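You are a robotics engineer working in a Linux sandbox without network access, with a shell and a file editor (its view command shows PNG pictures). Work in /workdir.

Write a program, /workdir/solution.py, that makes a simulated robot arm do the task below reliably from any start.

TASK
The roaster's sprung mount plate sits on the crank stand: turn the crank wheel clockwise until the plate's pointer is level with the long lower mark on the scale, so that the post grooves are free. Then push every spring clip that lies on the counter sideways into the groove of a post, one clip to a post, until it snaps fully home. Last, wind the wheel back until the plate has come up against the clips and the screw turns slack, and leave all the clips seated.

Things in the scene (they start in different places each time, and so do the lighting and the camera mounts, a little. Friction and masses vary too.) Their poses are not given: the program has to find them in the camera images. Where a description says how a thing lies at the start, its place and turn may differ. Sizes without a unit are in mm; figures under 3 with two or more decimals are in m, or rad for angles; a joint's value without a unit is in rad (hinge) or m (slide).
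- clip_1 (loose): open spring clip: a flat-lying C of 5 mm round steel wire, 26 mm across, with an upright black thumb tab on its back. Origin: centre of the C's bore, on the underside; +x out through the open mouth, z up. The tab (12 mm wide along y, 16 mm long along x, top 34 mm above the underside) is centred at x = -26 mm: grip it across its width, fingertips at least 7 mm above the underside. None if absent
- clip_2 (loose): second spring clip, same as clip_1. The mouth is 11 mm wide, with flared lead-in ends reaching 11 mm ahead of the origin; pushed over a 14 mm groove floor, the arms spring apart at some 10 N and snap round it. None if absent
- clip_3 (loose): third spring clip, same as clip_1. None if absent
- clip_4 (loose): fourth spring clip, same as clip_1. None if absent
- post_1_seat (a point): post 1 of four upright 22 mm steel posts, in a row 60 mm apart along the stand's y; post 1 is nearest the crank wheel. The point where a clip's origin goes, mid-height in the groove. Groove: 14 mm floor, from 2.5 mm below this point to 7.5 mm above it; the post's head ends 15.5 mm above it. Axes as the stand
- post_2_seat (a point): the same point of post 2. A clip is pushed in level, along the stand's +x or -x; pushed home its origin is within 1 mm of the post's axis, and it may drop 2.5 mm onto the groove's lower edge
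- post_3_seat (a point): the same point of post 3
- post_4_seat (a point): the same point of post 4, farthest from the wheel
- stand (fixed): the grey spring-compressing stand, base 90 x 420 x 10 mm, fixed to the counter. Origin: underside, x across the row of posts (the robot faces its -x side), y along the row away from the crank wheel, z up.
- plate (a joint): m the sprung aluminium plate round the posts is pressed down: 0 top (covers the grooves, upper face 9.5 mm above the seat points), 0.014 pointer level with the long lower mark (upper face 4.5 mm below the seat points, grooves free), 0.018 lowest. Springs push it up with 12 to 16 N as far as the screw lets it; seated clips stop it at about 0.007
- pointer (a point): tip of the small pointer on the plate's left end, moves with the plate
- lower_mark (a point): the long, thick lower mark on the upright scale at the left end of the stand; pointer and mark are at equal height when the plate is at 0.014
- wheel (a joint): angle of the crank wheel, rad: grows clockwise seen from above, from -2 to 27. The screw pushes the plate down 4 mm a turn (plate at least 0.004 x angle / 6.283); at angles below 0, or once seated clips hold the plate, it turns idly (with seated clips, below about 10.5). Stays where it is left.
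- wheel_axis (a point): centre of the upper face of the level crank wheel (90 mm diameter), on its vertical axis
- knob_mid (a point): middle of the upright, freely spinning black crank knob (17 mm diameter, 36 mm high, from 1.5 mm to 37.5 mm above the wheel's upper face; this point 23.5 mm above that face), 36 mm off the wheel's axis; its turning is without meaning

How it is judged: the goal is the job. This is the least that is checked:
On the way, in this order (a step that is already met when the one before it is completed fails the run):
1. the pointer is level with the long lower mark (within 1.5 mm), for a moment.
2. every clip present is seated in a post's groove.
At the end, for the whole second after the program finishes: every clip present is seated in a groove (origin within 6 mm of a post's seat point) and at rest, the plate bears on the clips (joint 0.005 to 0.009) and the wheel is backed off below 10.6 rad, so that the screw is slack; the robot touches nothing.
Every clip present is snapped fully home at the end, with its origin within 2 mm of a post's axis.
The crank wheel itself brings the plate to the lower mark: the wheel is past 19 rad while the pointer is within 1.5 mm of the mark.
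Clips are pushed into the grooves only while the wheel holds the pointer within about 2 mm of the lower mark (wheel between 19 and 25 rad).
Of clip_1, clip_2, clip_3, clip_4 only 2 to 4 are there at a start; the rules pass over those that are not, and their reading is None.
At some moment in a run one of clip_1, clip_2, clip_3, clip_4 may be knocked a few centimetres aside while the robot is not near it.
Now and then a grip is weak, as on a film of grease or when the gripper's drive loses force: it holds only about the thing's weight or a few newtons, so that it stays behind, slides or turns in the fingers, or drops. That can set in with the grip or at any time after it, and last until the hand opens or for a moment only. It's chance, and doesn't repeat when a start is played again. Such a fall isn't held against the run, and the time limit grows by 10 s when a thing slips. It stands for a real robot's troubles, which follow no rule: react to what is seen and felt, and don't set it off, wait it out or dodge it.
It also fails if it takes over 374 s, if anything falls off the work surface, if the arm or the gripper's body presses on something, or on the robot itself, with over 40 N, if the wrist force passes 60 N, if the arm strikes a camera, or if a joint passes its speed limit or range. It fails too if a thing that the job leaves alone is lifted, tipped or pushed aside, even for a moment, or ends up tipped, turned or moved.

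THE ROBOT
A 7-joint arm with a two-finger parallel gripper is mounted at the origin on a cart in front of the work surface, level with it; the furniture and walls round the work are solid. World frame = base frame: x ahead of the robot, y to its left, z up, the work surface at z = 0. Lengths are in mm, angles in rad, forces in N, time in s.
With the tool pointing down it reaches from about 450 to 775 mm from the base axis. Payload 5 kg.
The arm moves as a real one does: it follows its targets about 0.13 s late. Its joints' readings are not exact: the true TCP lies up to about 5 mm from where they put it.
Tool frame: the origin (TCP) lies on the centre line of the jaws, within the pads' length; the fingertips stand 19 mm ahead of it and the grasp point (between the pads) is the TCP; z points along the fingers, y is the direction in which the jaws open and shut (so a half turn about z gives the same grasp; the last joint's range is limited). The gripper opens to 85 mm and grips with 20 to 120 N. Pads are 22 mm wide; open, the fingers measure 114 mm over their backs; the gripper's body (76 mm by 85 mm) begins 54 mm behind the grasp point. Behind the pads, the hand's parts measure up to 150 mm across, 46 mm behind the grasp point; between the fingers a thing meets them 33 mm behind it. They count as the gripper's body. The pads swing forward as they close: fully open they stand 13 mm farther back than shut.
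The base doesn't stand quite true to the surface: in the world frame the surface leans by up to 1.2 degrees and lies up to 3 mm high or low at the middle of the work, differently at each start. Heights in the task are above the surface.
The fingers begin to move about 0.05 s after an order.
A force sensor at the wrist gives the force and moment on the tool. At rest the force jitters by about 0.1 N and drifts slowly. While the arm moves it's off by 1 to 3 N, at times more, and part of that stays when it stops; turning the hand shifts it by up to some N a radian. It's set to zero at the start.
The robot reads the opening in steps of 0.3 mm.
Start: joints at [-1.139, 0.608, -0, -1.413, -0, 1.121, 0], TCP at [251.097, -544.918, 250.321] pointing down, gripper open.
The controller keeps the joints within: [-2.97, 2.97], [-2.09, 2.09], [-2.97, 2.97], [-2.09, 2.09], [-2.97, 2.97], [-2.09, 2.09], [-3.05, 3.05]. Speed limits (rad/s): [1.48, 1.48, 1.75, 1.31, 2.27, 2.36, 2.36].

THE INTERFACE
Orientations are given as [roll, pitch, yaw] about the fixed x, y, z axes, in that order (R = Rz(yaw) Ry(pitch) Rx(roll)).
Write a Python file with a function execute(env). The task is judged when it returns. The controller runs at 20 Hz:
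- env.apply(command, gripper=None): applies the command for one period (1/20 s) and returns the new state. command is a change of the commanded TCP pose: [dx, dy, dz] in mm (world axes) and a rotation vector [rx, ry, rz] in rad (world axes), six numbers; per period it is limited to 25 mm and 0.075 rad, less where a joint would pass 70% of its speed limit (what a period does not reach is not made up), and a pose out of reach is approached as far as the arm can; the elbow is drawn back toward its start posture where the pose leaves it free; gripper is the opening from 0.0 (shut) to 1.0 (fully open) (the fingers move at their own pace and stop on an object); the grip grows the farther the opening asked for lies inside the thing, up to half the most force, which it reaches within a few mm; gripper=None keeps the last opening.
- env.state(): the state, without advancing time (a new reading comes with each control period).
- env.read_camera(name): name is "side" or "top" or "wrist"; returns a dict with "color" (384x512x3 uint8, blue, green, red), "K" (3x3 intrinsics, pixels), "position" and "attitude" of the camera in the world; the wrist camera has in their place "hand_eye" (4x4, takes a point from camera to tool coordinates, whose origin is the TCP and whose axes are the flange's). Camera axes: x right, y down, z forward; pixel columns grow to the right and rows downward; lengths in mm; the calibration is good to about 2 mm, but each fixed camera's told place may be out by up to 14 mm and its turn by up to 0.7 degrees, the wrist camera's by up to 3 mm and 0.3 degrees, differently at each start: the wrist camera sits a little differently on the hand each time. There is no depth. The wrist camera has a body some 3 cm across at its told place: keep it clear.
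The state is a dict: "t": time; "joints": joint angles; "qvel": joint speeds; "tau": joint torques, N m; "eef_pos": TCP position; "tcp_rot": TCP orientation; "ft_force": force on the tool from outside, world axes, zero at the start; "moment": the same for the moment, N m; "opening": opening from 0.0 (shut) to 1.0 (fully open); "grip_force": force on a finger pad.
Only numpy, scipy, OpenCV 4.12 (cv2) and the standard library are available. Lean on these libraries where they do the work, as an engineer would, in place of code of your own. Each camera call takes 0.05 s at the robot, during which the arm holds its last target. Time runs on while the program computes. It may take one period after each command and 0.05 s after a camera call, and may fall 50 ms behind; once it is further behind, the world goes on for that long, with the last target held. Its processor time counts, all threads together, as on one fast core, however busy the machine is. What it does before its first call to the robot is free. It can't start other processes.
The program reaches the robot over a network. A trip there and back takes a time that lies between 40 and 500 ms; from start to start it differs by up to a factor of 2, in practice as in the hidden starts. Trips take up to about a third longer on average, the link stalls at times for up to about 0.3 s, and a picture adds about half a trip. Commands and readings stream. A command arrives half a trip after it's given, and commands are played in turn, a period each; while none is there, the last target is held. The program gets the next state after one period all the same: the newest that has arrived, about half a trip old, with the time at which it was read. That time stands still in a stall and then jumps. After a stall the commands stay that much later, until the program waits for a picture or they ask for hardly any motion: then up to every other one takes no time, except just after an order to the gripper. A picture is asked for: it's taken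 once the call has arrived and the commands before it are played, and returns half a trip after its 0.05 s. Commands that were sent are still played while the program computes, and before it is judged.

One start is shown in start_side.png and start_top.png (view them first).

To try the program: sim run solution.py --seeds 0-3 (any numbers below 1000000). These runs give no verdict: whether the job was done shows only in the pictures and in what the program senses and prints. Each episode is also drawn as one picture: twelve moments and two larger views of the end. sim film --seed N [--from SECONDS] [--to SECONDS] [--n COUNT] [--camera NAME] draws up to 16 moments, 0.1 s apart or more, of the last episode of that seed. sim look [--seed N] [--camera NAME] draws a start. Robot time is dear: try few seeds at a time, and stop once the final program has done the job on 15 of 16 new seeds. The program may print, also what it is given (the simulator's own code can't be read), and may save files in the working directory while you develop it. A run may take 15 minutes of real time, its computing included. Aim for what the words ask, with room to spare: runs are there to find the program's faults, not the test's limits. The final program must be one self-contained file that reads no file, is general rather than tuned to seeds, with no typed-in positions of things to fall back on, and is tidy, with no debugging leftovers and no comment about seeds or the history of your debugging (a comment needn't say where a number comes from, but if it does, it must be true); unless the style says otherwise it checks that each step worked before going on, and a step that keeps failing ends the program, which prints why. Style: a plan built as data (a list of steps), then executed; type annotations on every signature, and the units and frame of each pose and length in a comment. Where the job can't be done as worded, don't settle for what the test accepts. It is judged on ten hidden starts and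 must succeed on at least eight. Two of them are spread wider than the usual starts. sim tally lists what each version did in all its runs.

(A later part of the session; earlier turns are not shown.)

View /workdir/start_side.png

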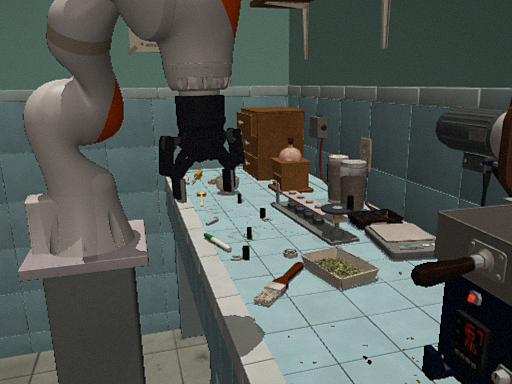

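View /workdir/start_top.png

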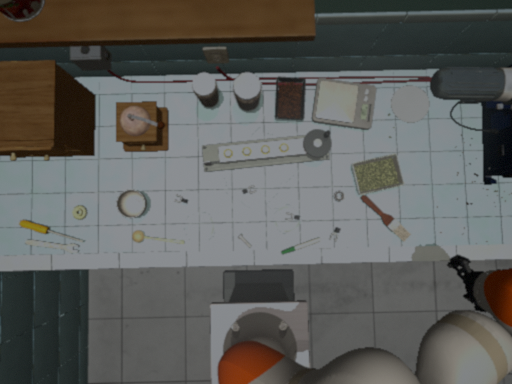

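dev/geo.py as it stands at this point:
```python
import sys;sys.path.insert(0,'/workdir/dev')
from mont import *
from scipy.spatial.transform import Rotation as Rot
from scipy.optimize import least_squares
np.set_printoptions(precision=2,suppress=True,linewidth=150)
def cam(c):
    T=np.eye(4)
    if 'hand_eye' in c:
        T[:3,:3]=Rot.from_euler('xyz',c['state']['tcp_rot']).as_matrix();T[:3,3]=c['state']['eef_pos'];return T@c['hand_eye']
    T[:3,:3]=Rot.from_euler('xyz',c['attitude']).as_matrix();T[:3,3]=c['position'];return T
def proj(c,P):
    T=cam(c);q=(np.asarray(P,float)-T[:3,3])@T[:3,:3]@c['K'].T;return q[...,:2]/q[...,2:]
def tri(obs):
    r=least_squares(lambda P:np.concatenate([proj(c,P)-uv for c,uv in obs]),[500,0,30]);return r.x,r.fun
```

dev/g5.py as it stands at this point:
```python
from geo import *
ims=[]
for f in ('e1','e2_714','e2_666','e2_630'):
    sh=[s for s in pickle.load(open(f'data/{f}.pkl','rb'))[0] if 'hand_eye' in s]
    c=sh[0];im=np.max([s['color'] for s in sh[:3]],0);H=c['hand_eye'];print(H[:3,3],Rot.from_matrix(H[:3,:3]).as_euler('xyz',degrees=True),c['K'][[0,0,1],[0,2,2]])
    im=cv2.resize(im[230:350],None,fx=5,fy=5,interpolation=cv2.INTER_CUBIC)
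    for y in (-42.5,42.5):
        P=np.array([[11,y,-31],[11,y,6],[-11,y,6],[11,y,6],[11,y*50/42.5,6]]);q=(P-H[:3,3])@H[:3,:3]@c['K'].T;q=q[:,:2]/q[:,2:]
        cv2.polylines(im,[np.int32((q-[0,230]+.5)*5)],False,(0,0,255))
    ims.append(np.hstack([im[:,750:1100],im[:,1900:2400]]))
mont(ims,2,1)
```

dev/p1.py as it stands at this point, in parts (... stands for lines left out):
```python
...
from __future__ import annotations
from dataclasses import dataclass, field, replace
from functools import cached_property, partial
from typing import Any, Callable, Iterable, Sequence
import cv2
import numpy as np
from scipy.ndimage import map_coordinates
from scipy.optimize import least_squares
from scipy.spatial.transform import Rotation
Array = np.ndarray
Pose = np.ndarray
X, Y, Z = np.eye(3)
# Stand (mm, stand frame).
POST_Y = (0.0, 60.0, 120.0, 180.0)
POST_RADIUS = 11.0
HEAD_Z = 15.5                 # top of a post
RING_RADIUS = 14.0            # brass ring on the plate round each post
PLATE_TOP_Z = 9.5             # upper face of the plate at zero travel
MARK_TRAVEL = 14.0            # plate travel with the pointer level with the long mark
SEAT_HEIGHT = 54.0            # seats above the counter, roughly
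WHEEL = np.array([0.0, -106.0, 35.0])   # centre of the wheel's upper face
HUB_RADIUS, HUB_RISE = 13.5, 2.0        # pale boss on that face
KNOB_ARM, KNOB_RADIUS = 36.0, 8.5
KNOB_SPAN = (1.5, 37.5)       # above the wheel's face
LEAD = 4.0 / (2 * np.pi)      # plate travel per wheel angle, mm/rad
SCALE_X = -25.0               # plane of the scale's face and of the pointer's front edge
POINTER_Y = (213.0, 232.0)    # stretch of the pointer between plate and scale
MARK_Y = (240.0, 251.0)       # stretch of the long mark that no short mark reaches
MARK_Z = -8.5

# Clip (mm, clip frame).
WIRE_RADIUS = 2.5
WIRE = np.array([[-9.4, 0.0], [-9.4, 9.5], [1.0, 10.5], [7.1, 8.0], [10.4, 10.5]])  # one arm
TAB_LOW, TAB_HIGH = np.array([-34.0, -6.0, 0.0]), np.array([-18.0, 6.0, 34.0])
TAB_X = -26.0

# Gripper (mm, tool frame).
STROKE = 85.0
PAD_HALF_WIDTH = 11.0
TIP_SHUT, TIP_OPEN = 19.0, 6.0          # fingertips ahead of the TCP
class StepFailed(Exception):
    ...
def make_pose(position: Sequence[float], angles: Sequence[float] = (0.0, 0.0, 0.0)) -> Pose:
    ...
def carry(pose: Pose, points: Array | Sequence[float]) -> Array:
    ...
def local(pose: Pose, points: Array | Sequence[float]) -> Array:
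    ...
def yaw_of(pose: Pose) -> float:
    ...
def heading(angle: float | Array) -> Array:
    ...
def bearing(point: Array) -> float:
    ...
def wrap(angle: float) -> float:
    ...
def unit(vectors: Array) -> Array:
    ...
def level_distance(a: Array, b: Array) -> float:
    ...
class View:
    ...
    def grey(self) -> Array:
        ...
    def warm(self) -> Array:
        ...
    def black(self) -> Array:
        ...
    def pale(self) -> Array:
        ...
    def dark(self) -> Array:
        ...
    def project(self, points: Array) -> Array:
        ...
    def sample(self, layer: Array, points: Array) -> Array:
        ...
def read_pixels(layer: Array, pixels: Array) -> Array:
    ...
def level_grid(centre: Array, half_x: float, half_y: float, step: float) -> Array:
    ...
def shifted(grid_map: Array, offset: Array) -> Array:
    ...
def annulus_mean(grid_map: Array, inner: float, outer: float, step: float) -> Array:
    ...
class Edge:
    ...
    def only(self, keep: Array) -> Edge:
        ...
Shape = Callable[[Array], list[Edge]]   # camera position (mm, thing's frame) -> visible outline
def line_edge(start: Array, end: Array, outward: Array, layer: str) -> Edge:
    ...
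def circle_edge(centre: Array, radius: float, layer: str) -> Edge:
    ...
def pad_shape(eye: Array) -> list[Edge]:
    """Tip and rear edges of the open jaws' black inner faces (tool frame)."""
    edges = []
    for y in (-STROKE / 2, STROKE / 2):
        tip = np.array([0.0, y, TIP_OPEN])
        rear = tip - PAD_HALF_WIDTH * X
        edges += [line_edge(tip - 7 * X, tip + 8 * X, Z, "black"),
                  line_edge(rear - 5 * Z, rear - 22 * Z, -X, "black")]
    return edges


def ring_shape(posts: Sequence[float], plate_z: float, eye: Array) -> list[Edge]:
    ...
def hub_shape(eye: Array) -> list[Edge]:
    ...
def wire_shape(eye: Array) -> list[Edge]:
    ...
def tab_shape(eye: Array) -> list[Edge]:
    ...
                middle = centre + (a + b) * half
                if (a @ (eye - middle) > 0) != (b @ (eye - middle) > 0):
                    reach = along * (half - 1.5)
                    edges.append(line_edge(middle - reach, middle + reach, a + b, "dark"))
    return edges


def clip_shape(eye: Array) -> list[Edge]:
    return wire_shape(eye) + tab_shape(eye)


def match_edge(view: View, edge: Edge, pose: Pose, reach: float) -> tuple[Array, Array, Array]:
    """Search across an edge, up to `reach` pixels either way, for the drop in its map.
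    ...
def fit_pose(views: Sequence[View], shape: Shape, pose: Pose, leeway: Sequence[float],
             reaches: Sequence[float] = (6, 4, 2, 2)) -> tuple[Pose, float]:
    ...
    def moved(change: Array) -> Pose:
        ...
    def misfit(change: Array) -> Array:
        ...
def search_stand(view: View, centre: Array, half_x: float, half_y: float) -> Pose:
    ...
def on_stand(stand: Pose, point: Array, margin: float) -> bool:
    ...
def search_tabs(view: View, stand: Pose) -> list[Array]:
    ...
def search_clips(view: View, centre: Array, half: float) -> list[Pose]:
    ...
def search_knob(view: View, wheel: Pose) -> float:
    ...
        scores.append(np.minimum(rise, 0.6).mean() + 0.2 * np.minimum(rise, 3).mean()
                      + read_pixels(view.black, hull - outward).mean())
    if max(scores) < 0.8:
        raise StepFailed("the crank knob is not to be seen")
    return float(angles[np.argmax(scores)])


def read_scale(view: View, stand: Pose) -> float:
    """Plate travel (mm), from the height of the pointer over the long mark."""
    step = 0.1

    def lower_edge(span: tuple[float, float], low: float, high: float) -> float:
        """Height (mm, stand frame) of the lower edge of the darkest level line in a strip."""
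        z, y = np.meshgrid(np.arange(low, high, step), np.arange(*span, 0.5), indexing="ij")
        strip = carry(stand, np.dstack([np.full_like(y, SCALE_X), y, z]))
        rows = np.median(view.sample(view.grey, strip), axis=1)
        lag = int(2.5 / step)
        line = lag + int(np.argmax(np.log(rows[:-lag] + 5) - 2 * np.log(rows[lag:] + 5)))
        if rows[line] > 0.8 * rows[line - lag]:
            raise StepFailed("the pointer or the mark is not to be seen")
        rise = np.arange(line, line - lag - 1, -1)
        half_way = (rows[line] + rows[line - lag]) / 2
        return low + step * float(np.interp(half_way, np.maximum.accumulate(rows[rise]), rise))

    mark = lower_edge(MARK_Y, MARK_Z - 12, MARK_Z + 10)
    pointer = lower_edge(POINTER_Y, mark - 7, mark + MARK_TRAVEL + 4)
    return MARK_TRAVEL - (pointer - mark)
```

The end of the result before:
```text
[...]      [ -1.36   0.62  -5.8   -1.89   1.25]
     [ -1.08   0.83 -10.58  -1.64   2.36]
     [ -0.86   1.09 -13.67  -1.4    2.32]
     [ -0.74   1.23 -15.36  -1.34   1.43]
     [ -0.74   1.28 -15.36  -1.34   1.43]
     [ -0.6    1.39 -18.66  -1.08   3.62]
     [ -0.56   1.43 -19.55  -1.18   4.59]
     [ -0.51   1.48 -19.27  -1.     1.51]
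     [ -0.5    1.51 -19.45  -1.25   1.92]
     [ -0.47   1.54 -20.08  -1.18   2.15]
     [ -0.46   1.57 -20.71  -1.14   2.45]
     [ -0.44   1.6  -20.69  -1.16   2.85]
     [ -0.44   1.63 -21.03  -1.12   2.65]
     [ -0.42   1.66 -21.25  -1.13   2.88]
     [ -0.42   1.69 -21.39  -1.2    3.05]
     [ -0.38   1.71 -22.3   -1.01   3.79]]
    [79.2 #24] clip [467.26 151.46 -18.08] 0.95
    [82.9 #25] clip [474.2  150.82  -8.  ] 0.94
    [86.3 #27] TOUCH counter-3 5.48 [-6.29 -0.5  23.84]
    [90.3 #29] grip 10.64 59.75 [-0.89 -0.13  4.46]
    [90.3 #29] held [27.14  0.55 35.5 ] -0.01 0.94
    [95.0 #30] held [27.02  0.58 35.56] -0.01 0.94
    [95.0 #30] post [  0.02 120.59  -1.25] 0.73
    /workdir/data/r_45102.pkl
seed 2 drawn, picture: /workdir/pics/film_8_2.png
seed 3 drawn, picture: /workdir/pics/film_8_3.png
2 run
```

```bash
cd /workdir; cat > dev/t4.py <<'E'
from geo import *
a=pickle.load(open('data/r_68245.pkl','rb'))[0];b=pickle.load(open('data/r_45102.pkl','rb'))[0];c=pickle.load(open('data/r_83624.pkl','rb'))[0]
z=lambda s:cv2.resize(np.clip(s['color'][220:340,200:360]*2.,0,255).astype('u1'),(512,384),interpolation=cv2.INTER_CUBIC)
mont([z(a[8]),z(b[8]),z(c[14])]+[b[i]['color'] for i in (14,18,19,21,22,23,30,31)],3,1.25)
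E
python3 dev/t4.py
```

View /workdir/m.png

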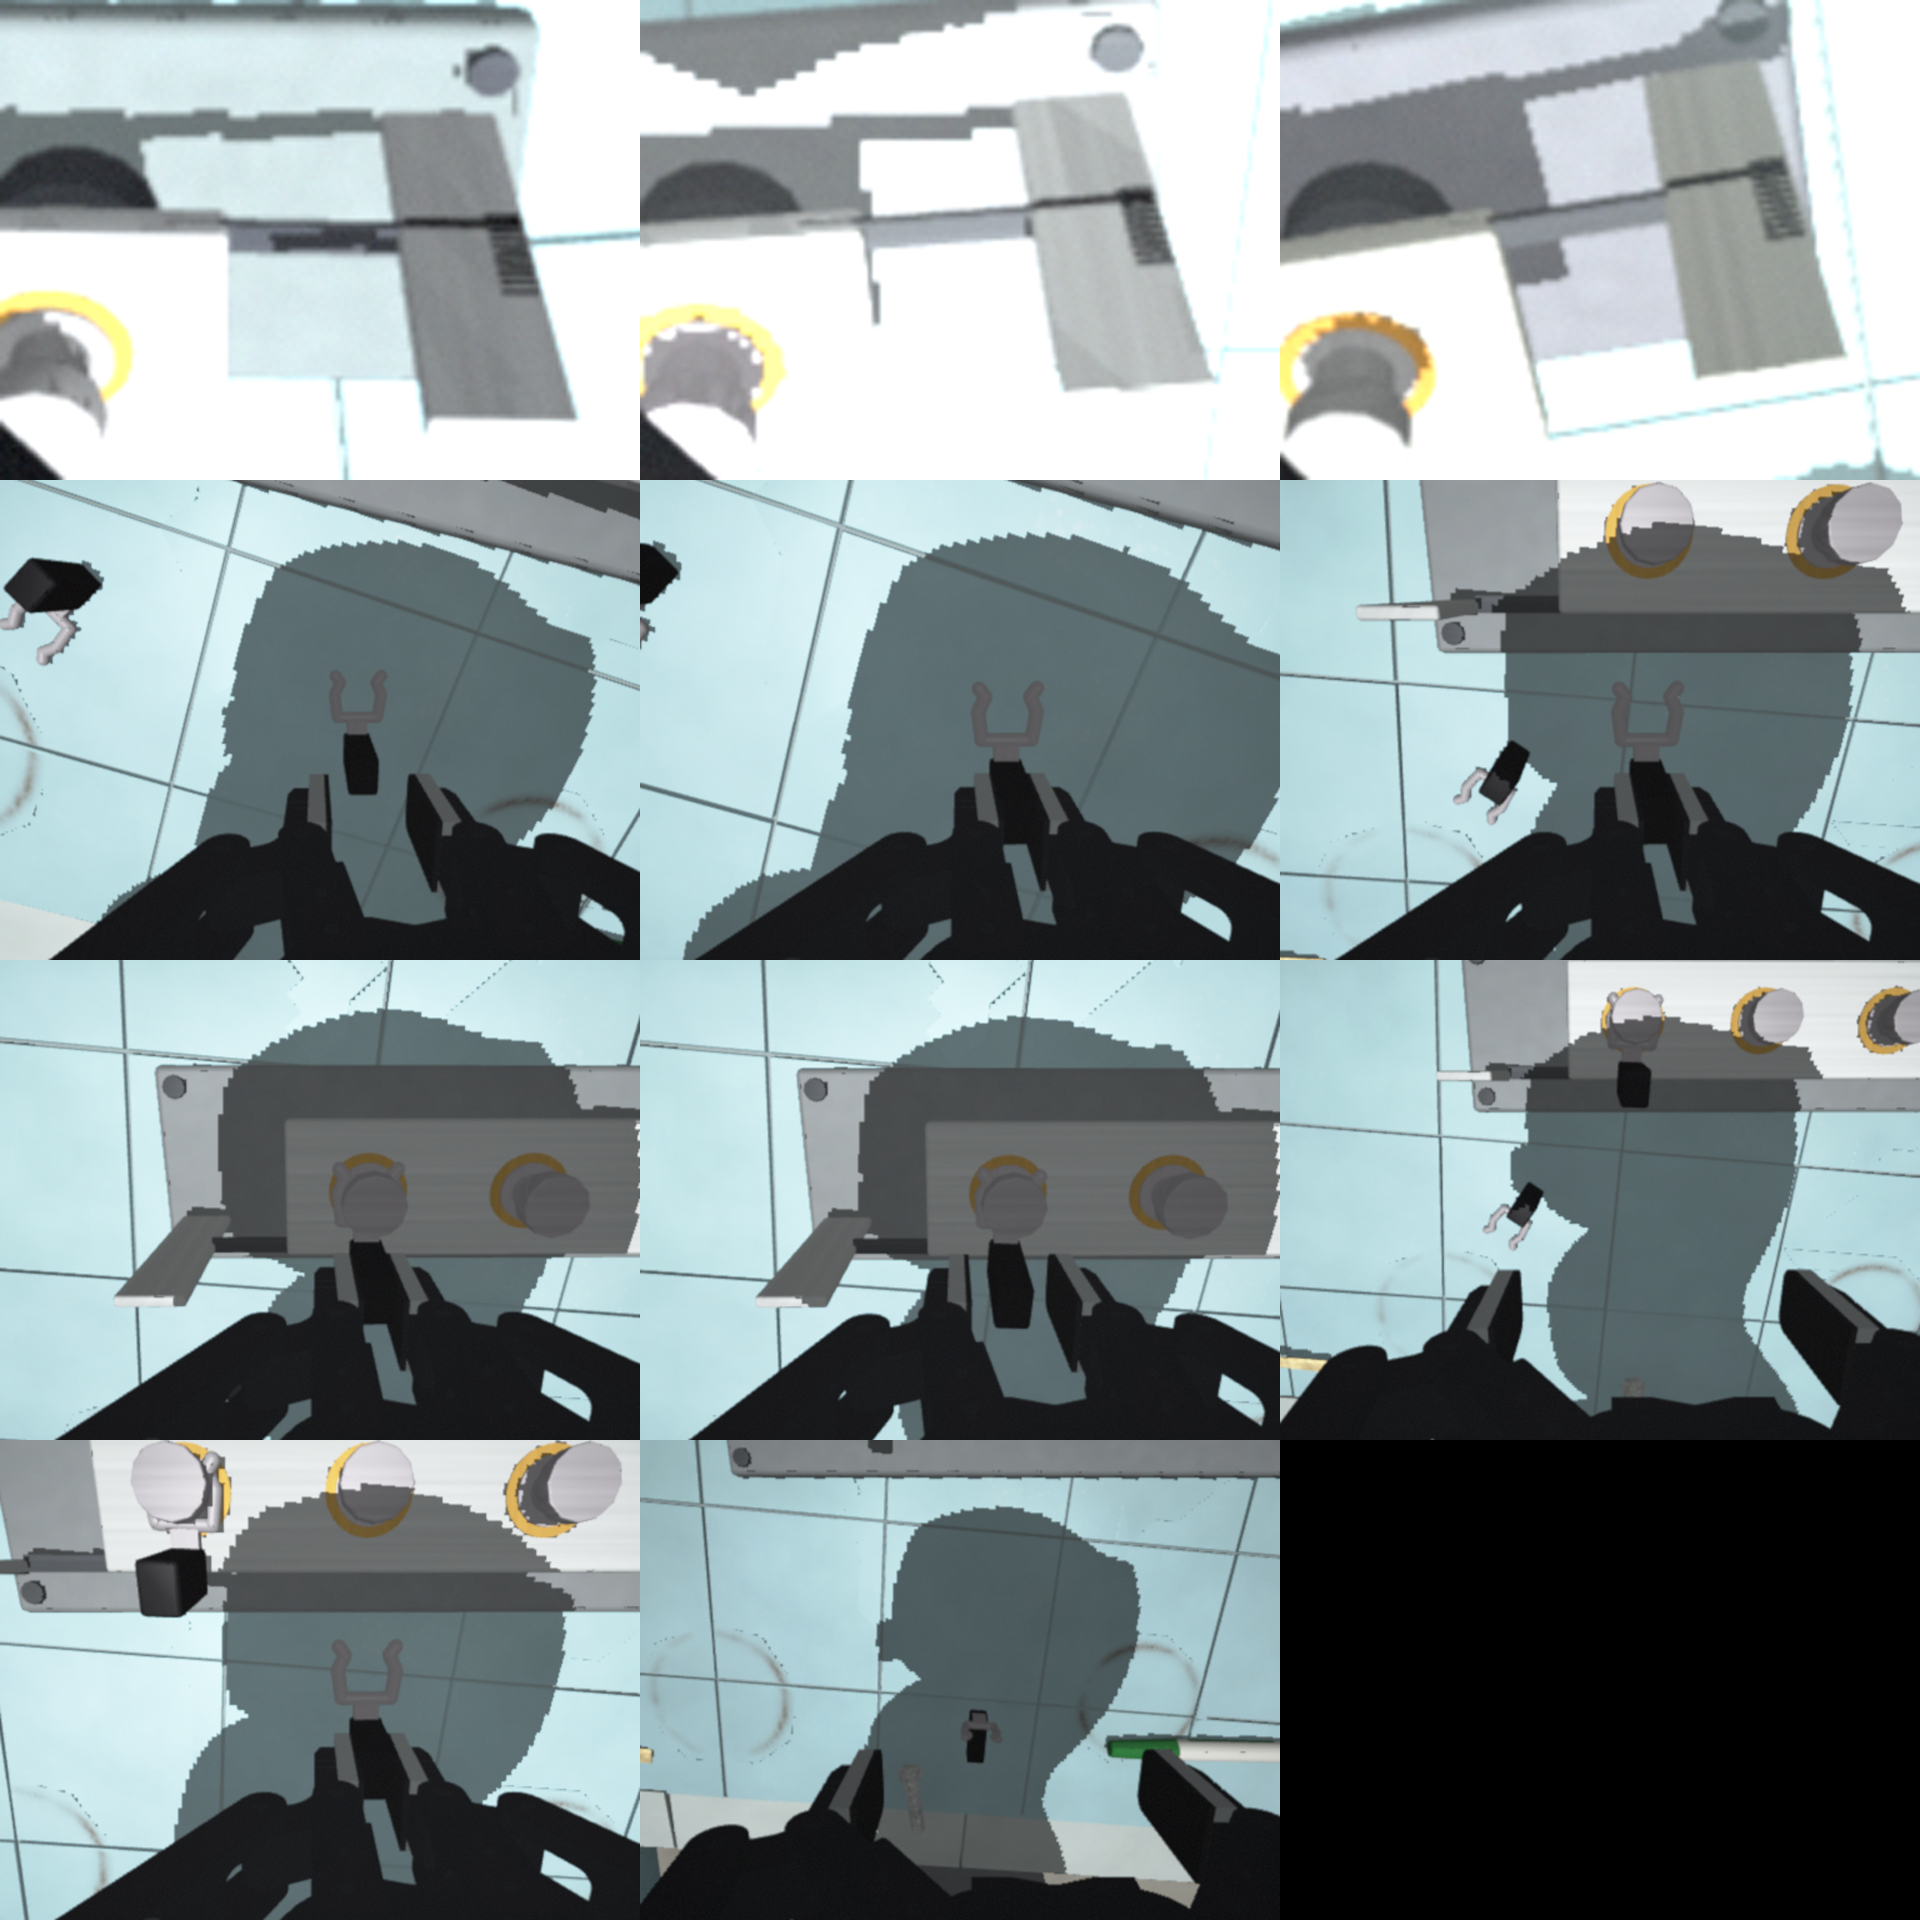

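```bash
cd /workdir; sed -i 's/^TIP_SHUT, TIP_OPEN = 19.0, 6.0 .*/TIP_SHUT = 19.0               # fingertips ahead of the TCP\nPAD_EDGE_Z = 4.0              # tip edge of the open pads as the wrist camera sees it/; s/\[0.0, y, TIP_OPEN\]/[0.0, y, PAD_EDGE_Z]/' dev/p1.py
cat > dev/t5.py <<'E'
from geo import *
import p1
from p1 import *
def load(f,idx=(1,2,3)):
    sh,log=pickle.load(open(f'data/{f}.pkl','rb'));c=sh[idx[0]]
    P,q=fit_pose([View(np.max([sh[i]['color'] for i in idx],0),c['K'],c['hand_eye'])],pad_shape,np.eye(4),(3,3,3,0,0,0),(14,8,4,2,2))
    for s in sh:
        if 'hand_eye' in s: s['hand_eye']=np.linalg.inv(P)@s['hand_eye']
    return sh,[View(s['color'],s['K'],cam(s)) for s in sh],log
def tool(s): return make_pose(s['state']['eef_pos'],s['state']['tcp_rot'])
if __name__=='__main__':
  sh,V,_=load('r_45102')
  z1=-9.7+3+4.48; z2=-8+3+5.48
  items=[]
  for i,z,c in ((14,z1,(481.9,11.1)),(25,z2,(474.2,150.8))):
      items.append((V[i],make_pose([*c,z],(0,0,yaw_of(tool(sh[i]))))))
  for i,j,z in ((18,18,z1),(19,18,z1),(29,29,z2),(30,29,z2)):
      h=sh[j]['state']['eef_pos'][2]-z;print(h);items.append((V[i],tool(sh[i])@make_pose([26,0,h],(np.pi,0,0))))
  W0=p1.WIRE.copy()
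  for it in range(4):
    items=[(v,fit_pose([v],wire_shape,p,(3,3,0,0,0,.1),(8,5,3,2))[0]) for v,p in items]
    obs=[]
    for v,p in items:
        e=wire_shape(local(p,v.pose[:3,3]))[0];f,n,s=match_edge(v,e,p,2);obs.append((v,p,f[s==1]))
    def res(x):
        W=x[:10].reshape(5,2).copy();W[0,1]=0;W[0,0]=W[1,0]=-9.5;J=np.vstack([W[::-1]*[1,-1],W[1:]]);J=np.c_[J,np.full(9,2.5)];out=[]
        for k,(v,p,f) in enumerate(obs):
            pp=p@make_pose([*x[11+3*k:13+3*k],0],(0,0,x[13+3*k]));u=v.project(carry(pp,J));a,b=u[:-1],u[1:]
            t=np.clip(((f[:,None]-a)*(b-a)).sum(2)/((b-a)**2).sum(1),0,1);d=np.linalg.norm(f[:,None]-a-t[...,None]*(b-a),axis=2).min(1)
            out.append(d-x[10]*343.3/local(v.pose,p[:3,3])[2])
        return np.concatenate(out)
    r=least_squares(res,np.r_[p1.WIRE.ravel(),2.5,np.zeros(18)],loss='cauchy',f_scale=.5)
    W=r.x[:10].reshape(5,2).copy();W[0]=-9.5,0;W[1,0]=-9.5;p1.WIRE=W;print(W.tolist(),r.x[10],r.fun.std())
  for v,p in items:
    q,s=fit_pose([v],wire_shape,p,(3,3,8,0,0,.1),(8,5,3,2,2));q2,s2=fit_pose([v],clip_shape,p,(3,3,8,0,0,.1),(8,5,3,2,2));q3,s3=fit_pose([v],wire_shape,p,(3,3,8,.1,.3,.1),(8,5,3,2,2));print(local(p,q[:3,3]),s,local(p,q2[:3,3]),s2,local(p,q3[:3,3]),Rot.from_matrix(p[:3,:3].T@q3[:3,:3]).as_rotvec(degrees=True))
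  for i,k in ((13,0),(24,1)):
    p=items[k][1]
    for shp in (wire_shape,clip_shape):
      q,s=fit_pose([V[i]],shp,p,(3,3,8,0,0,.1),(8,5,3,2,2));print(local(p,q[:3,3]),s)
  for i in (14,25,22):
    p=items[i==25][1] if i!=22 else tool(sh[i])@make_pose([26,0,30],(np.pi,0,0))
    q,s=fit_pose([V[i]],tab_shape,p,(3,3,0,0,0,.05),(8,5,3,2,2));print('tab',local(p,q[:3,3]),s)
  s=make_pose([608.63,-91.48,51.86],(.008,0,.0878))
  s,q=fit_pose([V[2],V[3]],partial(ring_shape,POST_Y,9.5),s,(5,5,8,.02,0,.03),(8,5,3,2));print(s[:3,3])
  for i,y in ((19,180),(30,120),(21,180),(20,180)):
    q,sq=fit_pose([V[i]],partial(ring_shape,[y],-4.5),s,(3,3,0,0,0,0),(8,5,3,2));print('ring',local(s,q[:3,3]),sq, local(s,tool(sh[i])[:3,3]))
  print(local(s,items[3][1][:3,3]),local(tool(sh[19]),items[3][1][:3,3]))
E
python3 dev/t5.py
```

```text
28.307387357494
28.307387357494
27.953195930856786
27.953195930856786
[[-9.5, 0.0], [-9.5, 9.00240040984154], [0.8710829781078732, 10.381593733783761], [6.503764067728499, 7.953171995157803], [9.582145997082643, 10.139803789587546]] 2.485004006825545 0.2350375967219362
[[-9.5, 0.0], [-9.5, 9.000707417002916], [0.8959757416589157, 10.38336327613812], [6.478855613691661, 7.957598959453336], [9.505445536595044, 10.073825929569656]] 2.485264683607682 0.24527631617175003
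[[-9.5, 0.0], [-9.5, 9.001359109898347], [0.8989848778591243, 10.383143101444743], [6.472909120627042, 7.95686383551635], [9.505812019356538, 10.07297248754826]] 2.4852873372616053 0.2505560309263027
[[-9.5, 0.0], [-9.5, 9.001411149271092], [0.899718841940409, 10.383175651323313], [6.471641504616182, 7.956773522981317], [9.50583277002715, 10.072857592749]] 2.485283323664886 0.2504634111516134
[-0.04 -0.02 -0.16] 0.9615384615384616 [-0.9  -0.3  -3.64] 0.9380952380952381 [ 0.04 -0.04 -0.04] [-1.03 -1.5   0.13]
[-0.34 -0.14 -1.41] 0.9615384615384616 [-0.98 -0.32 -3.76] 0.8142857142857143 [-0.49 -0.25 -1.9 ] [-1.74  1.    0.12]
[0.09 0.04 0.34] 0.9615384615384616 [-0.14 -0.16 -0.74] 0.5666666666666667 [0.16 0.04 0.45] [-0.5  -1.18  0.12]
[0.02 0.01 0.07] 0.9519230769230769 [-0.48 -0.33 -1.77] 0.5857142857142857 [0.08 0.02 0.21] [-0.27 -0.99  0.08]
[-0.3  -0.14 -1.16] 0.9615384615384616 [-0.42 -0.23 -1.53] 0.6047619047619047 [-0.42 -0.19 -1.46] [-0.52  1.33  0.03]
[-0.3  -0.13 -1.19] 0.9519230769230769 [-0.53 -0.27 -1.9 ] 0.5952380952380952 [-0.44 -0.18 -1.53] [-0.35  1.55  0.01]
[-0.4   1.89 -4.57] 0.9615384615384616
[-1.02  3.1  -9.91] 0.9714285714285714
[ 2.58  1.22 -3.9 ] 0.9615384615384616
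[  4.06   1.94 -11.3 ] 0.9809523809523809
tab [0.59 1.98 0.  ] 0.8773584905660378
tab [1.84 2.82 0.  ] 0.7924528301886793
tab [0.37 1.55 0.  ] 0.7547169811320755
[608.63 -91.48  51.85]
ring [ 0.12  0.74 -0.  ] 1.0 [-88.66 179.97  26.49]
ring [-0.06  0.63 -0.  ] 0.896551724137931 [-89.14 119.92  26.5 ]
ring [ 0.8   0.52 -0.  ] 0.6774193548387096 [-26.99 181.55  27.86]
ring [0.55 0.55 0.  ] 0.9655172413793104 [-47.62 181.68  28.47]
[-60.56 179.6   -1.82] [28.1   0.18 28.31]
```

```bash
cd /workdir; python3 - <<'E'
s=open('dev/p1.py').read()
s=s.replace("[[-9.4, 0.0], [-9.4, 9.5], [1.0, 10.5], [7.1, 8.0], [10.4, 10.5]]","[[-9.5, 0.0], [-9.5, 9.0], [0.9, 10.4], [6.5, 8.0], [9.5, 10.1]]").replace("SEAT_HEIGHT = 54.0","SEAT_HEIGHT = 52.0")
s=s.replace("MARK_Z = -8.5","MARK_Z = -8.5\nPOINTER_RISE = 1.0            # pointer's lower edge over the mark's when the two are level")
a=s.index('def read_scale')
s=s[:a]+'''def read_scale(view: View, stand: Pose, expected: float) -> float:
    """Plate travel (mm), from the pointer's height over the long mark.

    Shadows on the stand also draw level lines, so the expected travel (mm) is favoured a little.
    """
    step, lag = 0.1, 25

    def lower_edge(span: tuple[float, float], low: float, high: float, likely: float) -> float:
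        """Height (mm, stand frame) of the lower edge of the dark level line in a strip."""
        z, y = np.meshgrid(np.arange(low, high, step), np.arange(*span, 0.5), indexing="ij")
        strip = carry(stand, np.dstack([np.full_like(y, SCALE_X), y, z]))
        rows = np.median(view.sample(view.grey, strip), axis=1)
        pale = np.log(rows + 5)
        below, line, above = pale[:-2 * lag], pale[lag:-lag], pale[2 * lag:]
        score = (np.minimum(below - line, 0.5) + np.clip(above - line, 0, 0.3) - 0.2 * line
                 + 0.3 * (np.abs(z[lag:-lag, 0] - likely) < 2.5))
        best = lag + int(np.argmax(score))
        if rows[best] > 0.85 * rows[best - lag]:
            raise StepFailed("the pointer or the mark is not to be seen")
        rise = np.arange(best + 5, best - lag - 1, -1)
        profile = np.maximum.accumulate(np.minimum.accumulate(rows[rise][::-1])[::-1])
        return low + step * float(np.interp((profile[0] + profile[-1]) / 2, profile, rise))

    mark = lower_edge(MARK_Y, MARK_Z - 14, MARK_Z + 12, MARK_Z)
    level = mark + POINTER_RISE
    pointer = lower_edge(POINTER_Y, level - 8, level + MARK_TRAVEL + 6, level + MARK_TRAVEL - expected + 1)
    return MARK_TRAVEL - (pointer - level)
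'''
s=s.replace('''def clip_shape(''','''def tab_foot_shape(eye: Array) -> list[Edge]:
    """Foot of the tab's front face, which shows between the shut jaws (clip frame)."""
    foot = np.array([TAB_HIGH[0], 0.0, 2 * WIRE_RADIUS])
    return [line_edge(foot - 4 * Y, foot + 4 * Y, X, "dark")] * 3


def clip_shape(''')
open('dev/p1.py','w').write(s)
E
cat > dev/p3.py <<'E'


# ---------------------------------------------------------------------------- the job

CLEAR_Z = 115.0               # TCP height (mm, stand frame) at which a held clip clears the knob
GRASP_Z = TIP_SHUT + 9.5      # TCP above the underside of a held clip (mm)
TAB_GAP = 23.0                # opening (mm) for going round a tab
STAGE_X = -58.0               # where a clip waits before its post (mm, stand frame)
SLACK_ANGLE = 2 * np.pi       # wheel angle (rad) at which the screw is well clear of the plate
HELD_TRAVEL = 7.0             # plate travel (mm) at which seated clips stop it


@dataclass
class Job:
    """What is known so far. Points and poses are in the world frame (mm)."""
    robot: Robot
    home: Array                                             # TCP point out of the top camera's way
    stand: Pose = field(default_factory=lambda: np.eye(4))
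    top_offset: Array = field(default_factory=lambda: np.zeros(3))   # error of the top camera
    spots: list[Array] = field(default_factory=list)        # where loose clips may lie
    empty_spots: list[Array] = field(default_factory=list)  # spots that held no clip
    clips_seen: int = 0                                     # at least this many clips exist
    counter_clear: bool = False
    filled: list[float] = field(default_factory=list)       # y of the posts that have their clip
    angle: float | None = None                              # wheel angle (rad)
    turned: float = 0.0                                     # clockwise turning so far (rad)
    knob: float = 0.0                                       # knob direction (rad, world)
    odd_reading: float | None = None                        # unconfirmed scale reading (mm)

    @property
    def yaw(self) -> float:
        return yaw_of(self.stand)

    def at(self, x: float, y: float, z: float) -> Array:
        """World point of a point in the stand frame (mm)."""
        return carry(self.stand, (x, y, z))

    def over(self, point: Array, z: float) -> Array:
        """World point over another one, at a height (mm) in the stand frame."""
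        return point + (z - local(self.stand, point)[2]) * Z


def within_reach(point: Array) -> Array:
    """The nearest world point (mm) at the same height that the arm reaches pointing down."""
    radius = np.hypot(*point[:2])
    scale = np.clip(radius, *REACH) / radius
    return point * [scale, scale, 1]


def travel(job: Job, goal: Array, yaw: float, clear_z: float = CLEAR_Z,
           stop: Callable[[], bool] | None = None) -> bool:
    """Up, across and down to a world point (mm), crossing no lower than `clear_z` (stand frame)."""
    robot = job.robot
    start, end = (job.over(point, max(clear_z, local(job.stand, point)[2])) for point in (robot.position, goal))
    if start[2] > robot.position[2] + 2 and not robot.move(start, speed=120, stop=stop):
        return False
    if not robot.move(end, reachable_yaw(yaw, goal, np.pi), stop=stop):
        return False
    return end[2] < goal[2] + 0.01 or robot.move(goal, speed=120, stop=stop)


def look_down(job: Job, point: Array, z: float = CLEAR_Z) -> View:
    """Picture with open jaws from nearly straight above a world point; `z` is in the stand frame."""
    job.robot.set_gap(STROKE)
    travel(job, within_reach(job.over(point, z) - 45 * heading(job.yaw)), job.yaw)
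    return job.robot.look()


# ---- survey

def survey(job: Job) -> None:
    """Find the stand and the clips, and calibrate the wrist camera on the gripper's own pads."""
    robot = job.robot
    travel(job, job.home, bearing(job.home))
    top = robot.look("top", settle=0.2)
    job.stand = from_top = search_stand(top, np.array([sum(REACH) / 2, 0.0]), 300, 560)
    views = [look_down(job, job.at(0, 50, 0), 200)]
    job.stand = search_stand(views[0], job.at(0, 50, 0), 200, 260)
    views += [look_down(job, job.at(0, y, 0)) for y in (150, 10)]

    hand_eye = np.linalg.inv(robot.tool) @ views[-1].pose
    backlit = View(np.max([view.image for view in views], axis=0), views[0].K, hand_eye)
    pads, share = fit_pose([backlit], pad_shape, np.eye(4), (3, 3, 3, 0, 0, 0), (14, 8, 4, 2, 2))
    D('pads', pads[:3, 3], share)
    if share < 0.6:
        raise StepFailed("the pads are not to be seen")
    robot.camera_fix = np.linalg.inv(pads) @ robot.camera_fix
    fix = np.linalg.inv(pads @ hand_eye) @ hand_eye
    views = [replace(view, pose=view.pose @ fix) for view in views[1:]]

    job.stand, share = fit_pose(views, partial(ring_shape, POST_Y, PLATE_TOP_Z), job.stand,
                                (5, 5, 8, 0.02, 0, 0.03), (8, 5, 3, 2))
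    D('stand', job.stand[:3, 3], job.yaw, share)
    if share < 0.5:
        raise StepFailed("the rings round the posts are not to be seen")
    job.top_offset = (job.stand[:3, 3] - from_top[:3, 3]) * [1, 1, 0]
    job.spots = [spot + job.top_offset for spot in search_tabs(top, from_top)]
    D('spots', np.array(job.spots))


# ---- the crank

def observe_wheel(job: Job) -> Pose:
    """Pose of the wheel's face; brings the wheel angle up to date from where the knob stands."""
    view = look_down(job, job.at(*WHEEL), 130)
    wheel, share = fit_pose([view], hub_shape, job.stand @ make_pose(WHEEL), (3, 3, 0, 0, 0, 0))
    if share < 0.4:
        raise StepFailed("the wheel's hub is not to be seen")
    knob = search_knob(view, wheel)
    if job.angle is None:       # at angle 0 the knob stands on the stand's +x side
        job.angle = wrap(job.yaw - knob)
    else:
        job.angle += wrap(job.knob - knob)
        job.turned += wrap(job.knob - knob)
    D('wheel', local(job.stand, wheel[:3, 3]), share, job.angle, wrap(job.knob - knob))
    job.knob = knob
    return wheel


def crank(job: Job, wheel: Pose, turn: float) -> None:
    """Take the knob and lead it round by `turn` (rad, clockwise); lets go early if the grip fails.

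    The circle's centre, radius and tilt yield to the forces felt, since the arm is stiff.
    """
    robot = job.robot
    centre = carry(wheel, (0, 0, TIP_SHUT + 13))
    robot.set_gap(45)
    travel(job, centre + KNOB_ARM * heading(job.knob), robot.yaw, 100)
    robot.look()
    rest = robot.force
    robot.set_gap(2 * KNOB_RADIUS - 3.5)
    robot.look(settle=0.6, touching=True)
    held_gap, done, peak = robot.gap, 0.0, 0.0

    count = int(abs(turn) / 1.8 / PERIOD) + 25
    ramp = np.minimum(np.minimum(np.arange(1, count + 1) / 40, np.arange(count, 0, -1) / 10), 1)
    give = np.zeros((2, 3))     # radial and upward offset (mm): mean, cosine and sine part
    for step in turn * ramp / ramp.sum():
        force = robot.force - rest
        peak = max(peak, np.linalg.norm(force))
        if robot.gap < max(held_gap - 1, 2 * KNOB_RADIUS - 2.5) or np.linalg.norm(force) > 36:
            print("The knob slipped or jammed: taking a new grip.")
            break
        felt_at = heading(bearing(robot.tool[:3, 3] - centre))
        give += np.outer([0.004 * force @ felt_at, 0.0013 * force[2]], [1, *felt_at[:2]])
        done += step
        outward = heading(job.knob - done)
        radial, upward = give @ [1, *outward[:2]]
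        robot.command(centre + (KNOB_ARM + radial) * outward + upward * Z, robot.yaw)
    job.knob, job.angle, job.turned = job.knob - done, job.angle + done, job.turned + done
    robot.hold(0.3)
    robot.set_gap(45)
    robot.hold(0.5)
    D('crank', done, held_gap, peak, give.ravel())
    robot.move(job.over(robot.position, CLEAR_Z), speed=120)


def turn_wheel_to(job: Job, goal: float) -> None:
    """Crank until the knob is seen at the wheel angle `goal` (rad)."""
    wheel = observe_wheel(job)
    for _ in range(5):
        if abs(goal - job.angle) < 0.25:
            return
        crank(job, wheel, goal - job.angle)
        wheel = observe_wheel(job)
    raise StepFailed("the wheel does not follow the hand")


def plate_travel(job: Job, expected: float) -> float:
    """Look at the scale from the robot's side and read the plate's travel (mm)."""
    robot = job.robot
    tip = job.at(SCALE_X, POINTER_Y[1], 0)
    yaw = reachable_yaw(job.yaw + np.pi, tip)
    viewpoint = job.over(tip + (62 if job.odd_reading is None else 72) * heading(yaw), 70)
    travel(job, within_reach(job.over(viewpoint, CLEAR_Z)), yaw)
    robot.move(within_reach(viewpoint), tilt=0.2)
    view = robot.look()
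    robot.move(job.over(robot.position, CLEAR_Z))
    reading = read_scale(view, job.stand, expected)
    D('scale', reading)
    return reading


def lower_plate(job: Job) -> None:
    """Wind down until the scale shows the pointer level with the long mark."""
    turn_wheel_to(job, MARK_TRAVEL / LEAD)
    reading = plate_travel(job, MARK_TRAVEL)
    if abs(reading - MARK_TRAVEL) > 0.9:
        if job.odd_reading is not None and abs(reading - job.odd_reading) < 1:
            job.angle, job.odd_reading = reading / LEAD, None
        else:
            job.odd_reading = reading
        raise StepFailed(f"the pointer is {MARK_TRAVEL - reading:+.1f} mm from the long mark")
    job.odd_reading = None
    # The stand was located by its plate, which may have begun a little below the top.
    job.stand = job.stand @ make_pose(LEAD * max(job.angle - job.turned, 0) * Z)


def raise_plate(job: Job) -> None:
    """Wind back past the point where the clips stop the plate, and see that they did."""
    turn_wheel_to(job, SLACK_ANGLE)
    reading = plate_travel(job, HELD_TRAVEL)
    if abs(reading - HELD_TRAVEL) > 2:
        job.odd_reading = reading
        raise StepFailed(f"the plate stands at {reading:.1f} mm, not against the clips")


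# ---- the clips

def inspect_spot(job: Job, spot: Array) -> Pose | None:
    """Rough pose of the upright clip nearest to a world point, if there is one."""
    view = look_down(job, spot)
    found = []
    for guess in search_clips(view, job.over(spot, -SEAT_HEIGHT), 80):
        clip, share = fit_pose([view], clip_shape, guess, (3, 3, 0, 0, 0, 0.1), (4, 3, 2))
        D('  cand', clip[:3, 3], share)
        if share > 0.55 and not on_stand(job.stand, clip[:3, 3], -15):
            found.append(clip)
    return min(found, key=lambda clip: level_distance(carry(clip, TAB_X * X), spot), default=None)


def rescan(job: Job) -> list[Array]:
    """Move aside and list the possible tabs (world, mm) not yet known to be something else."""
    travel(job, job.home, bearing(job.home))
    top = job.robot.look("top", settle=0.2)
    spots = [spot + job.top_offset for spot in search_tabs(top, make_pose(-job.top_offset) @ job.stand)]
    D('rescan', np.array(spots))
    return [spot for spot in spots if all(level_distance(spot, empty) > 12 for empty in job.empty_spots)]


def next_clip(job: Job) -> Pose | None:
    """Rough pose of a loose clip, or None once a fresh look finds the counter clear."""
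    while not job.counter_clear:
        if not job.spots:
            job.spots = rescan(job)
            job.counter_clear = not job.spots
            continue
        spot = min(job.spots, key=partial(level_distance, job.robot.position))
        clip = inspect_spot(job, spot)
        if clip is not None:
            spot = min(job.spots, key=partial(level_distance, carry(clip, TAB_X * X)))
        else:
            job.empty_spots.append(spot)
        job.spots = [other for other in job.spots if other is not spot]
        if clip is not None:
            job.clips_seen = max(job.clips_seen, len(job.filled) + 1)
            return clip
    return None


def measure_clip(view: View, guess: Pose) -> Pose:
    """Pose of an upright clip, height included, from a close picture of its wire."""
    clip, share = fit_pose([view], wire_shape, guess, (3, 3, 6, 0, 0, 0.1), (8, 5, 3, 2, 2))
    D('  clip', local(guess, clip[:3, 3]), share)
    if share < 0.55 or np.linalg.norm(clip[:3, 3] - guess[:3, 3]) > 12:
        raise StepFailed("the clip is not where it should be")
    return clip


def grasp_clip(job: Job, clip: Pose) -> Pose:
    """Shut the jaws on a clip's tab, camera on the mouth's side. Returns the pose clip to tool."""
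    robot = job.robot
    robot.set_gap(TAB_GAP)
    travel(job, carry(clip, (TAB_X, 0, GRASP_Z + 38)), yaw_of(clip))
    clip = measure_clip(robot.look(), clip)
    grasp = carry(clip, (TAB_X, 0, GRASP_Z))
    robot.move(grasp + 30 * Z, robot.yaw + wrap(yaw_of(clip) - robot.yaw))
    robot.move(grasp, speed=60)
    robot.hold(0.15)
    robot.set_gap(0)
    view = robot.look(settle=0.7, touching=True)
    D('  grip', robot.gap, robot.state['grip_force'], robot.force, robot.tool[:3, 3] - grasp, grasp)
    if not 8 < robot.gap < 14:
        raise StepFailed("the jaws did not shut on the tab")
    return np.linalg.inv(robot.tool) @ measure_clip(view, clip)


def carry_clip(job: Job, goal: Array, yaw: float) -> None:
    """Carry the held clip to a TCP point (world, mm): low, unless the way leads by the stand."""
    way = local(job.stand, np.linspace(job.robot.position, goal, 20))
    free = way[:, 0].max() < -78 and np.hypot(*(way - WHEEL)[:, :2].T).min() > 128
    if not travel(job, goal, yaw, GRASP_Z if free else CLEAR_Z, stop=lambda: job.robot.gap < 6):
        raise StepFailed("the clip slipped out of the jaws")


def push_home(job: Job, post: float, held: Pose) -> None:
    """From the waiting place, push the held clip (`held`: clip to tool) onto a post."""
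    robot = job.robot
    view = robot.look()
    clip = measure_clip(view, robot.tool @ held)
    slip = local(robot.tool @ held, clip[:3, 3])
    if abs(slip[0]) > 1.2 or abs(slip[2]) > 2:
        raise StepFailed("the clip has shifted in the jaws")
    stand, share = fit_pose([view], partial(ring_shape, [post], PLATE_TOP_Z - MARK_TRAVEL), job.stand,
                            (3, 3, 0, 0, 0, 0), (6, 4, 2, 2))
    D('  post', local(job.stand, stand[:3, 3]), share, held[:3, 3])
    if share < 0.4:
        raise StepFailed("the post is not to be seen")
    seat = stand @ make_pose(post * Y)
    home, forward = robot.tool[:3, 3] + seat[:3, 3] - clip[:3, 3], seat[:3, 0]
    waiting, rest = robot.position, robot.force

    robot.move(home - 21 * forward, speed=60)
    robot.hold(0.2)
    robot.creep(home + 2.5 * forward, 2.0, lambda: np.linalg.norm(robot.force - rest) > 11)
    view = robot.look(settle=0.2, touching=True)
    tab, share = fit_pose([view], tab_foot_shape, seat, (5, 0, 0, 0, 0, 0), (10, 4, 2))
    short = -local(seat, tab[:3, 3])[0]
    D('  push', (robot.tool[:3, 3] - home) @ seat[:3, :3], (robot.force - rest) @ seat[:3, :3], short, share, robot.gap)
    if share < 0.5 or abs(short) > 3 or (home - robot.tool[:3, 3]) @ forward > 3:
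        robot.move(waiting, speed=30)
        raise StepFailed("the clip did not snap home")
    robot.move(robot.tool[:3, 3] - 0.5 * forward)


def is_seated(job: Job, view: View, post: float) -> bool:
    """Whether a tab stands where that of a clip snapped onto this post does."""
    seat = job.stand @ make_pose((0, post, 0))
    clip, share = fit_pose([view], tab_shape, seat, (3, 3, 1, 0, 0, 0.05), (8, 5, 3, 2))
    error = level_distance(carry(clip, TAB_X * X), seat[:3, 3]) + TAB_X
    D('  seated', post, error, local(seat, carry(clip, TAB_X * X)), share)
    return share > 0.45 and abs(error) < 2.5


def put_down(job: Job, place: Array, yaw: float) -> None:
    """Stand a badly held clip on the counter again; `place` is the TCP point it was taken at."""
    robot = job.robot
    carry_clip(job, place + 24 * Z, yaw)
    robot.look()
    rest = robot.force
    robot.creep(place, 1.2, lambda: robot.force[2] - rest[2] > 6)


def let_go(job: Job) -> None:
    job.robot.set_gap(TAB_GAP)
    job.robot.hold(0.5)
    job.robot.move(job.robot.position + 40 * Z, speed=100)


def fill_post(job: Job, post: float) -> None:
    """Take the next loose clip, if any is left, and snap it onto the post at this y (stand frame)."""
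    robot = job.robot
    clip = next_clip(job)
    if clip is None:
        return
    place = None
    try:
        held = grasp_clip(job, clip)
        place, yaw = robot.position, robot.yaw
        carry_clip(job, job.at(STAGE_X - held[0, 3], post, held[2, 3]), job.yaw)
        push_home(job, post, held)
        place = None
        robot.set_gap(TAB_GAP + 5)
        if not is_seated(job, robot.look(settle=0.7), post):
            raise StepFailed("the clip did not stay on the post")
        job.filled.append(post)
    except StepFailed:
        try:
            if place is not None and robot.gap > 6:
                put_down(job, place, yaw)
        finally:
            job.spots.append(robot.tool[:3, 3])
        raise
    finally:
        let_go(job)


def check_clips(job: Job) -> None:
    """See that no clip has gone missing and that each is still on its post."""
    if len(job.filled) < max(job.clips_seen, 2):
        raise StepFailed("a clip is nowhere to be found")
    for first in range(0, len(job.filled), 2):
        posts = job.filled[first:first + 2]
        view = look_down(job, job.at(TAB_X, float(np.mean(posts)), 0), 100)
        if not all([is_seated(job, view, post) for post in posts]):
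            raise StepFailed("a clip has left its post")


def withdraw(job: Job) -> None:
    """End well above the work, at rest."""
    job.robot.move(job.over(job.robot.position, 180))
    job.robot.look()


# ---------------------------------------------------------------------------- the plan

@dataclass(frozen=True)
class Step:
    """An action that checks its own result and raises StepFailed if that is wrong."""
    name: str
    action: Callable[[Job], None]
    tries: int = 2


PLAN: list[Step] = [
    Step("find the stand and the clips", survey),
    Step("wind the plate down to the long mark", lower_plate, tries=5),
    *(Step(f"put a clip on post {number}", partial(fill_post, post=POST_Y[number - 1]), tries=5)
      for number in (4, 3, 2, 1)),
    Step("check the clips", check_clips),
    Step("wind the plate back against the clips", raise_plate, tries=3),
    Step("check the clips under load", check_clips),
    Step("withdraw", withdraw),
]


def run_step(job: Job, step: Step) -> bool:
    for attempt in range(1, step.tries + 1):
        try:
            step.action(job)
            return True
        except StepFailed as reason:
            print(f"{step.name}, try {attempt} of {step.tries}: {reason}")
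    return False


def execute(env: Any) -> None:
    robot = Robot(env)
    job = Job(robot, home=robot.position)
    for step in PLAN:
        if not run_step(job, step):
            print(f"Stopped: could not {step.name}.")
            withdraw(job)
            return
    print(f"Done: {len(job.filled)} clips seated, the plate against them, the screw slack.")
E
cat > dev/t6.py <<'E'
from t5 import *
for f,i,e,tr in (('r_68245',8,14,14),('r_45102',8,14,14),('r_83624',14,14,13),('e2_714',5,0,0),('e2_666',5,0,.2),('e2_630',5,0,0),('e1',10,0,.6)):
    sh,V,_=load(f,(3,4,5) if f=='e1' else (1,2,3));vs=[V[5],V[4]] if f=='e1' else [V[2],V[3]]
    s=search_stand(V[2 if f=='e1' else 1 if f[0]=='r' else 2],np.array([600,0]),250,400)
    s,q=fit_pose(vs,partial(ring_shape,POST_Y,9.5),s,(5,5,8,.02,0,.03),(8,5,3,2))
    print(f,tr,[round(read_scale(V[i],s,x),2) for x in (0,4,7,10,14,18)])
E
python3 dev/t6.py
```

```text
r_68245 14 [10.42, 10.42, 10.14, 10.42, 14.02, 10.42]
r_45102 14 [13.69, 13.69, 13.69, 13.33, 13.69, 13.69]
r_83624 13 [12.93, 12.93, 12.93, 12.84, 12.93, 12.93]
e2_714 0 [0.39, 0.39, 0.39, 0.39, 0.39, 0.39]
e2_666 0.2 [0.2, 0.2, 0.2, 0.2, 0.2, 0.2]
e2_630 0 [0.79, 0.79, 0.79, 0.79, 0.79, 0.79]
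e1 0.6 [-0.69, -0.69, -0.69, -0.69, -0.69, -0.69]
```

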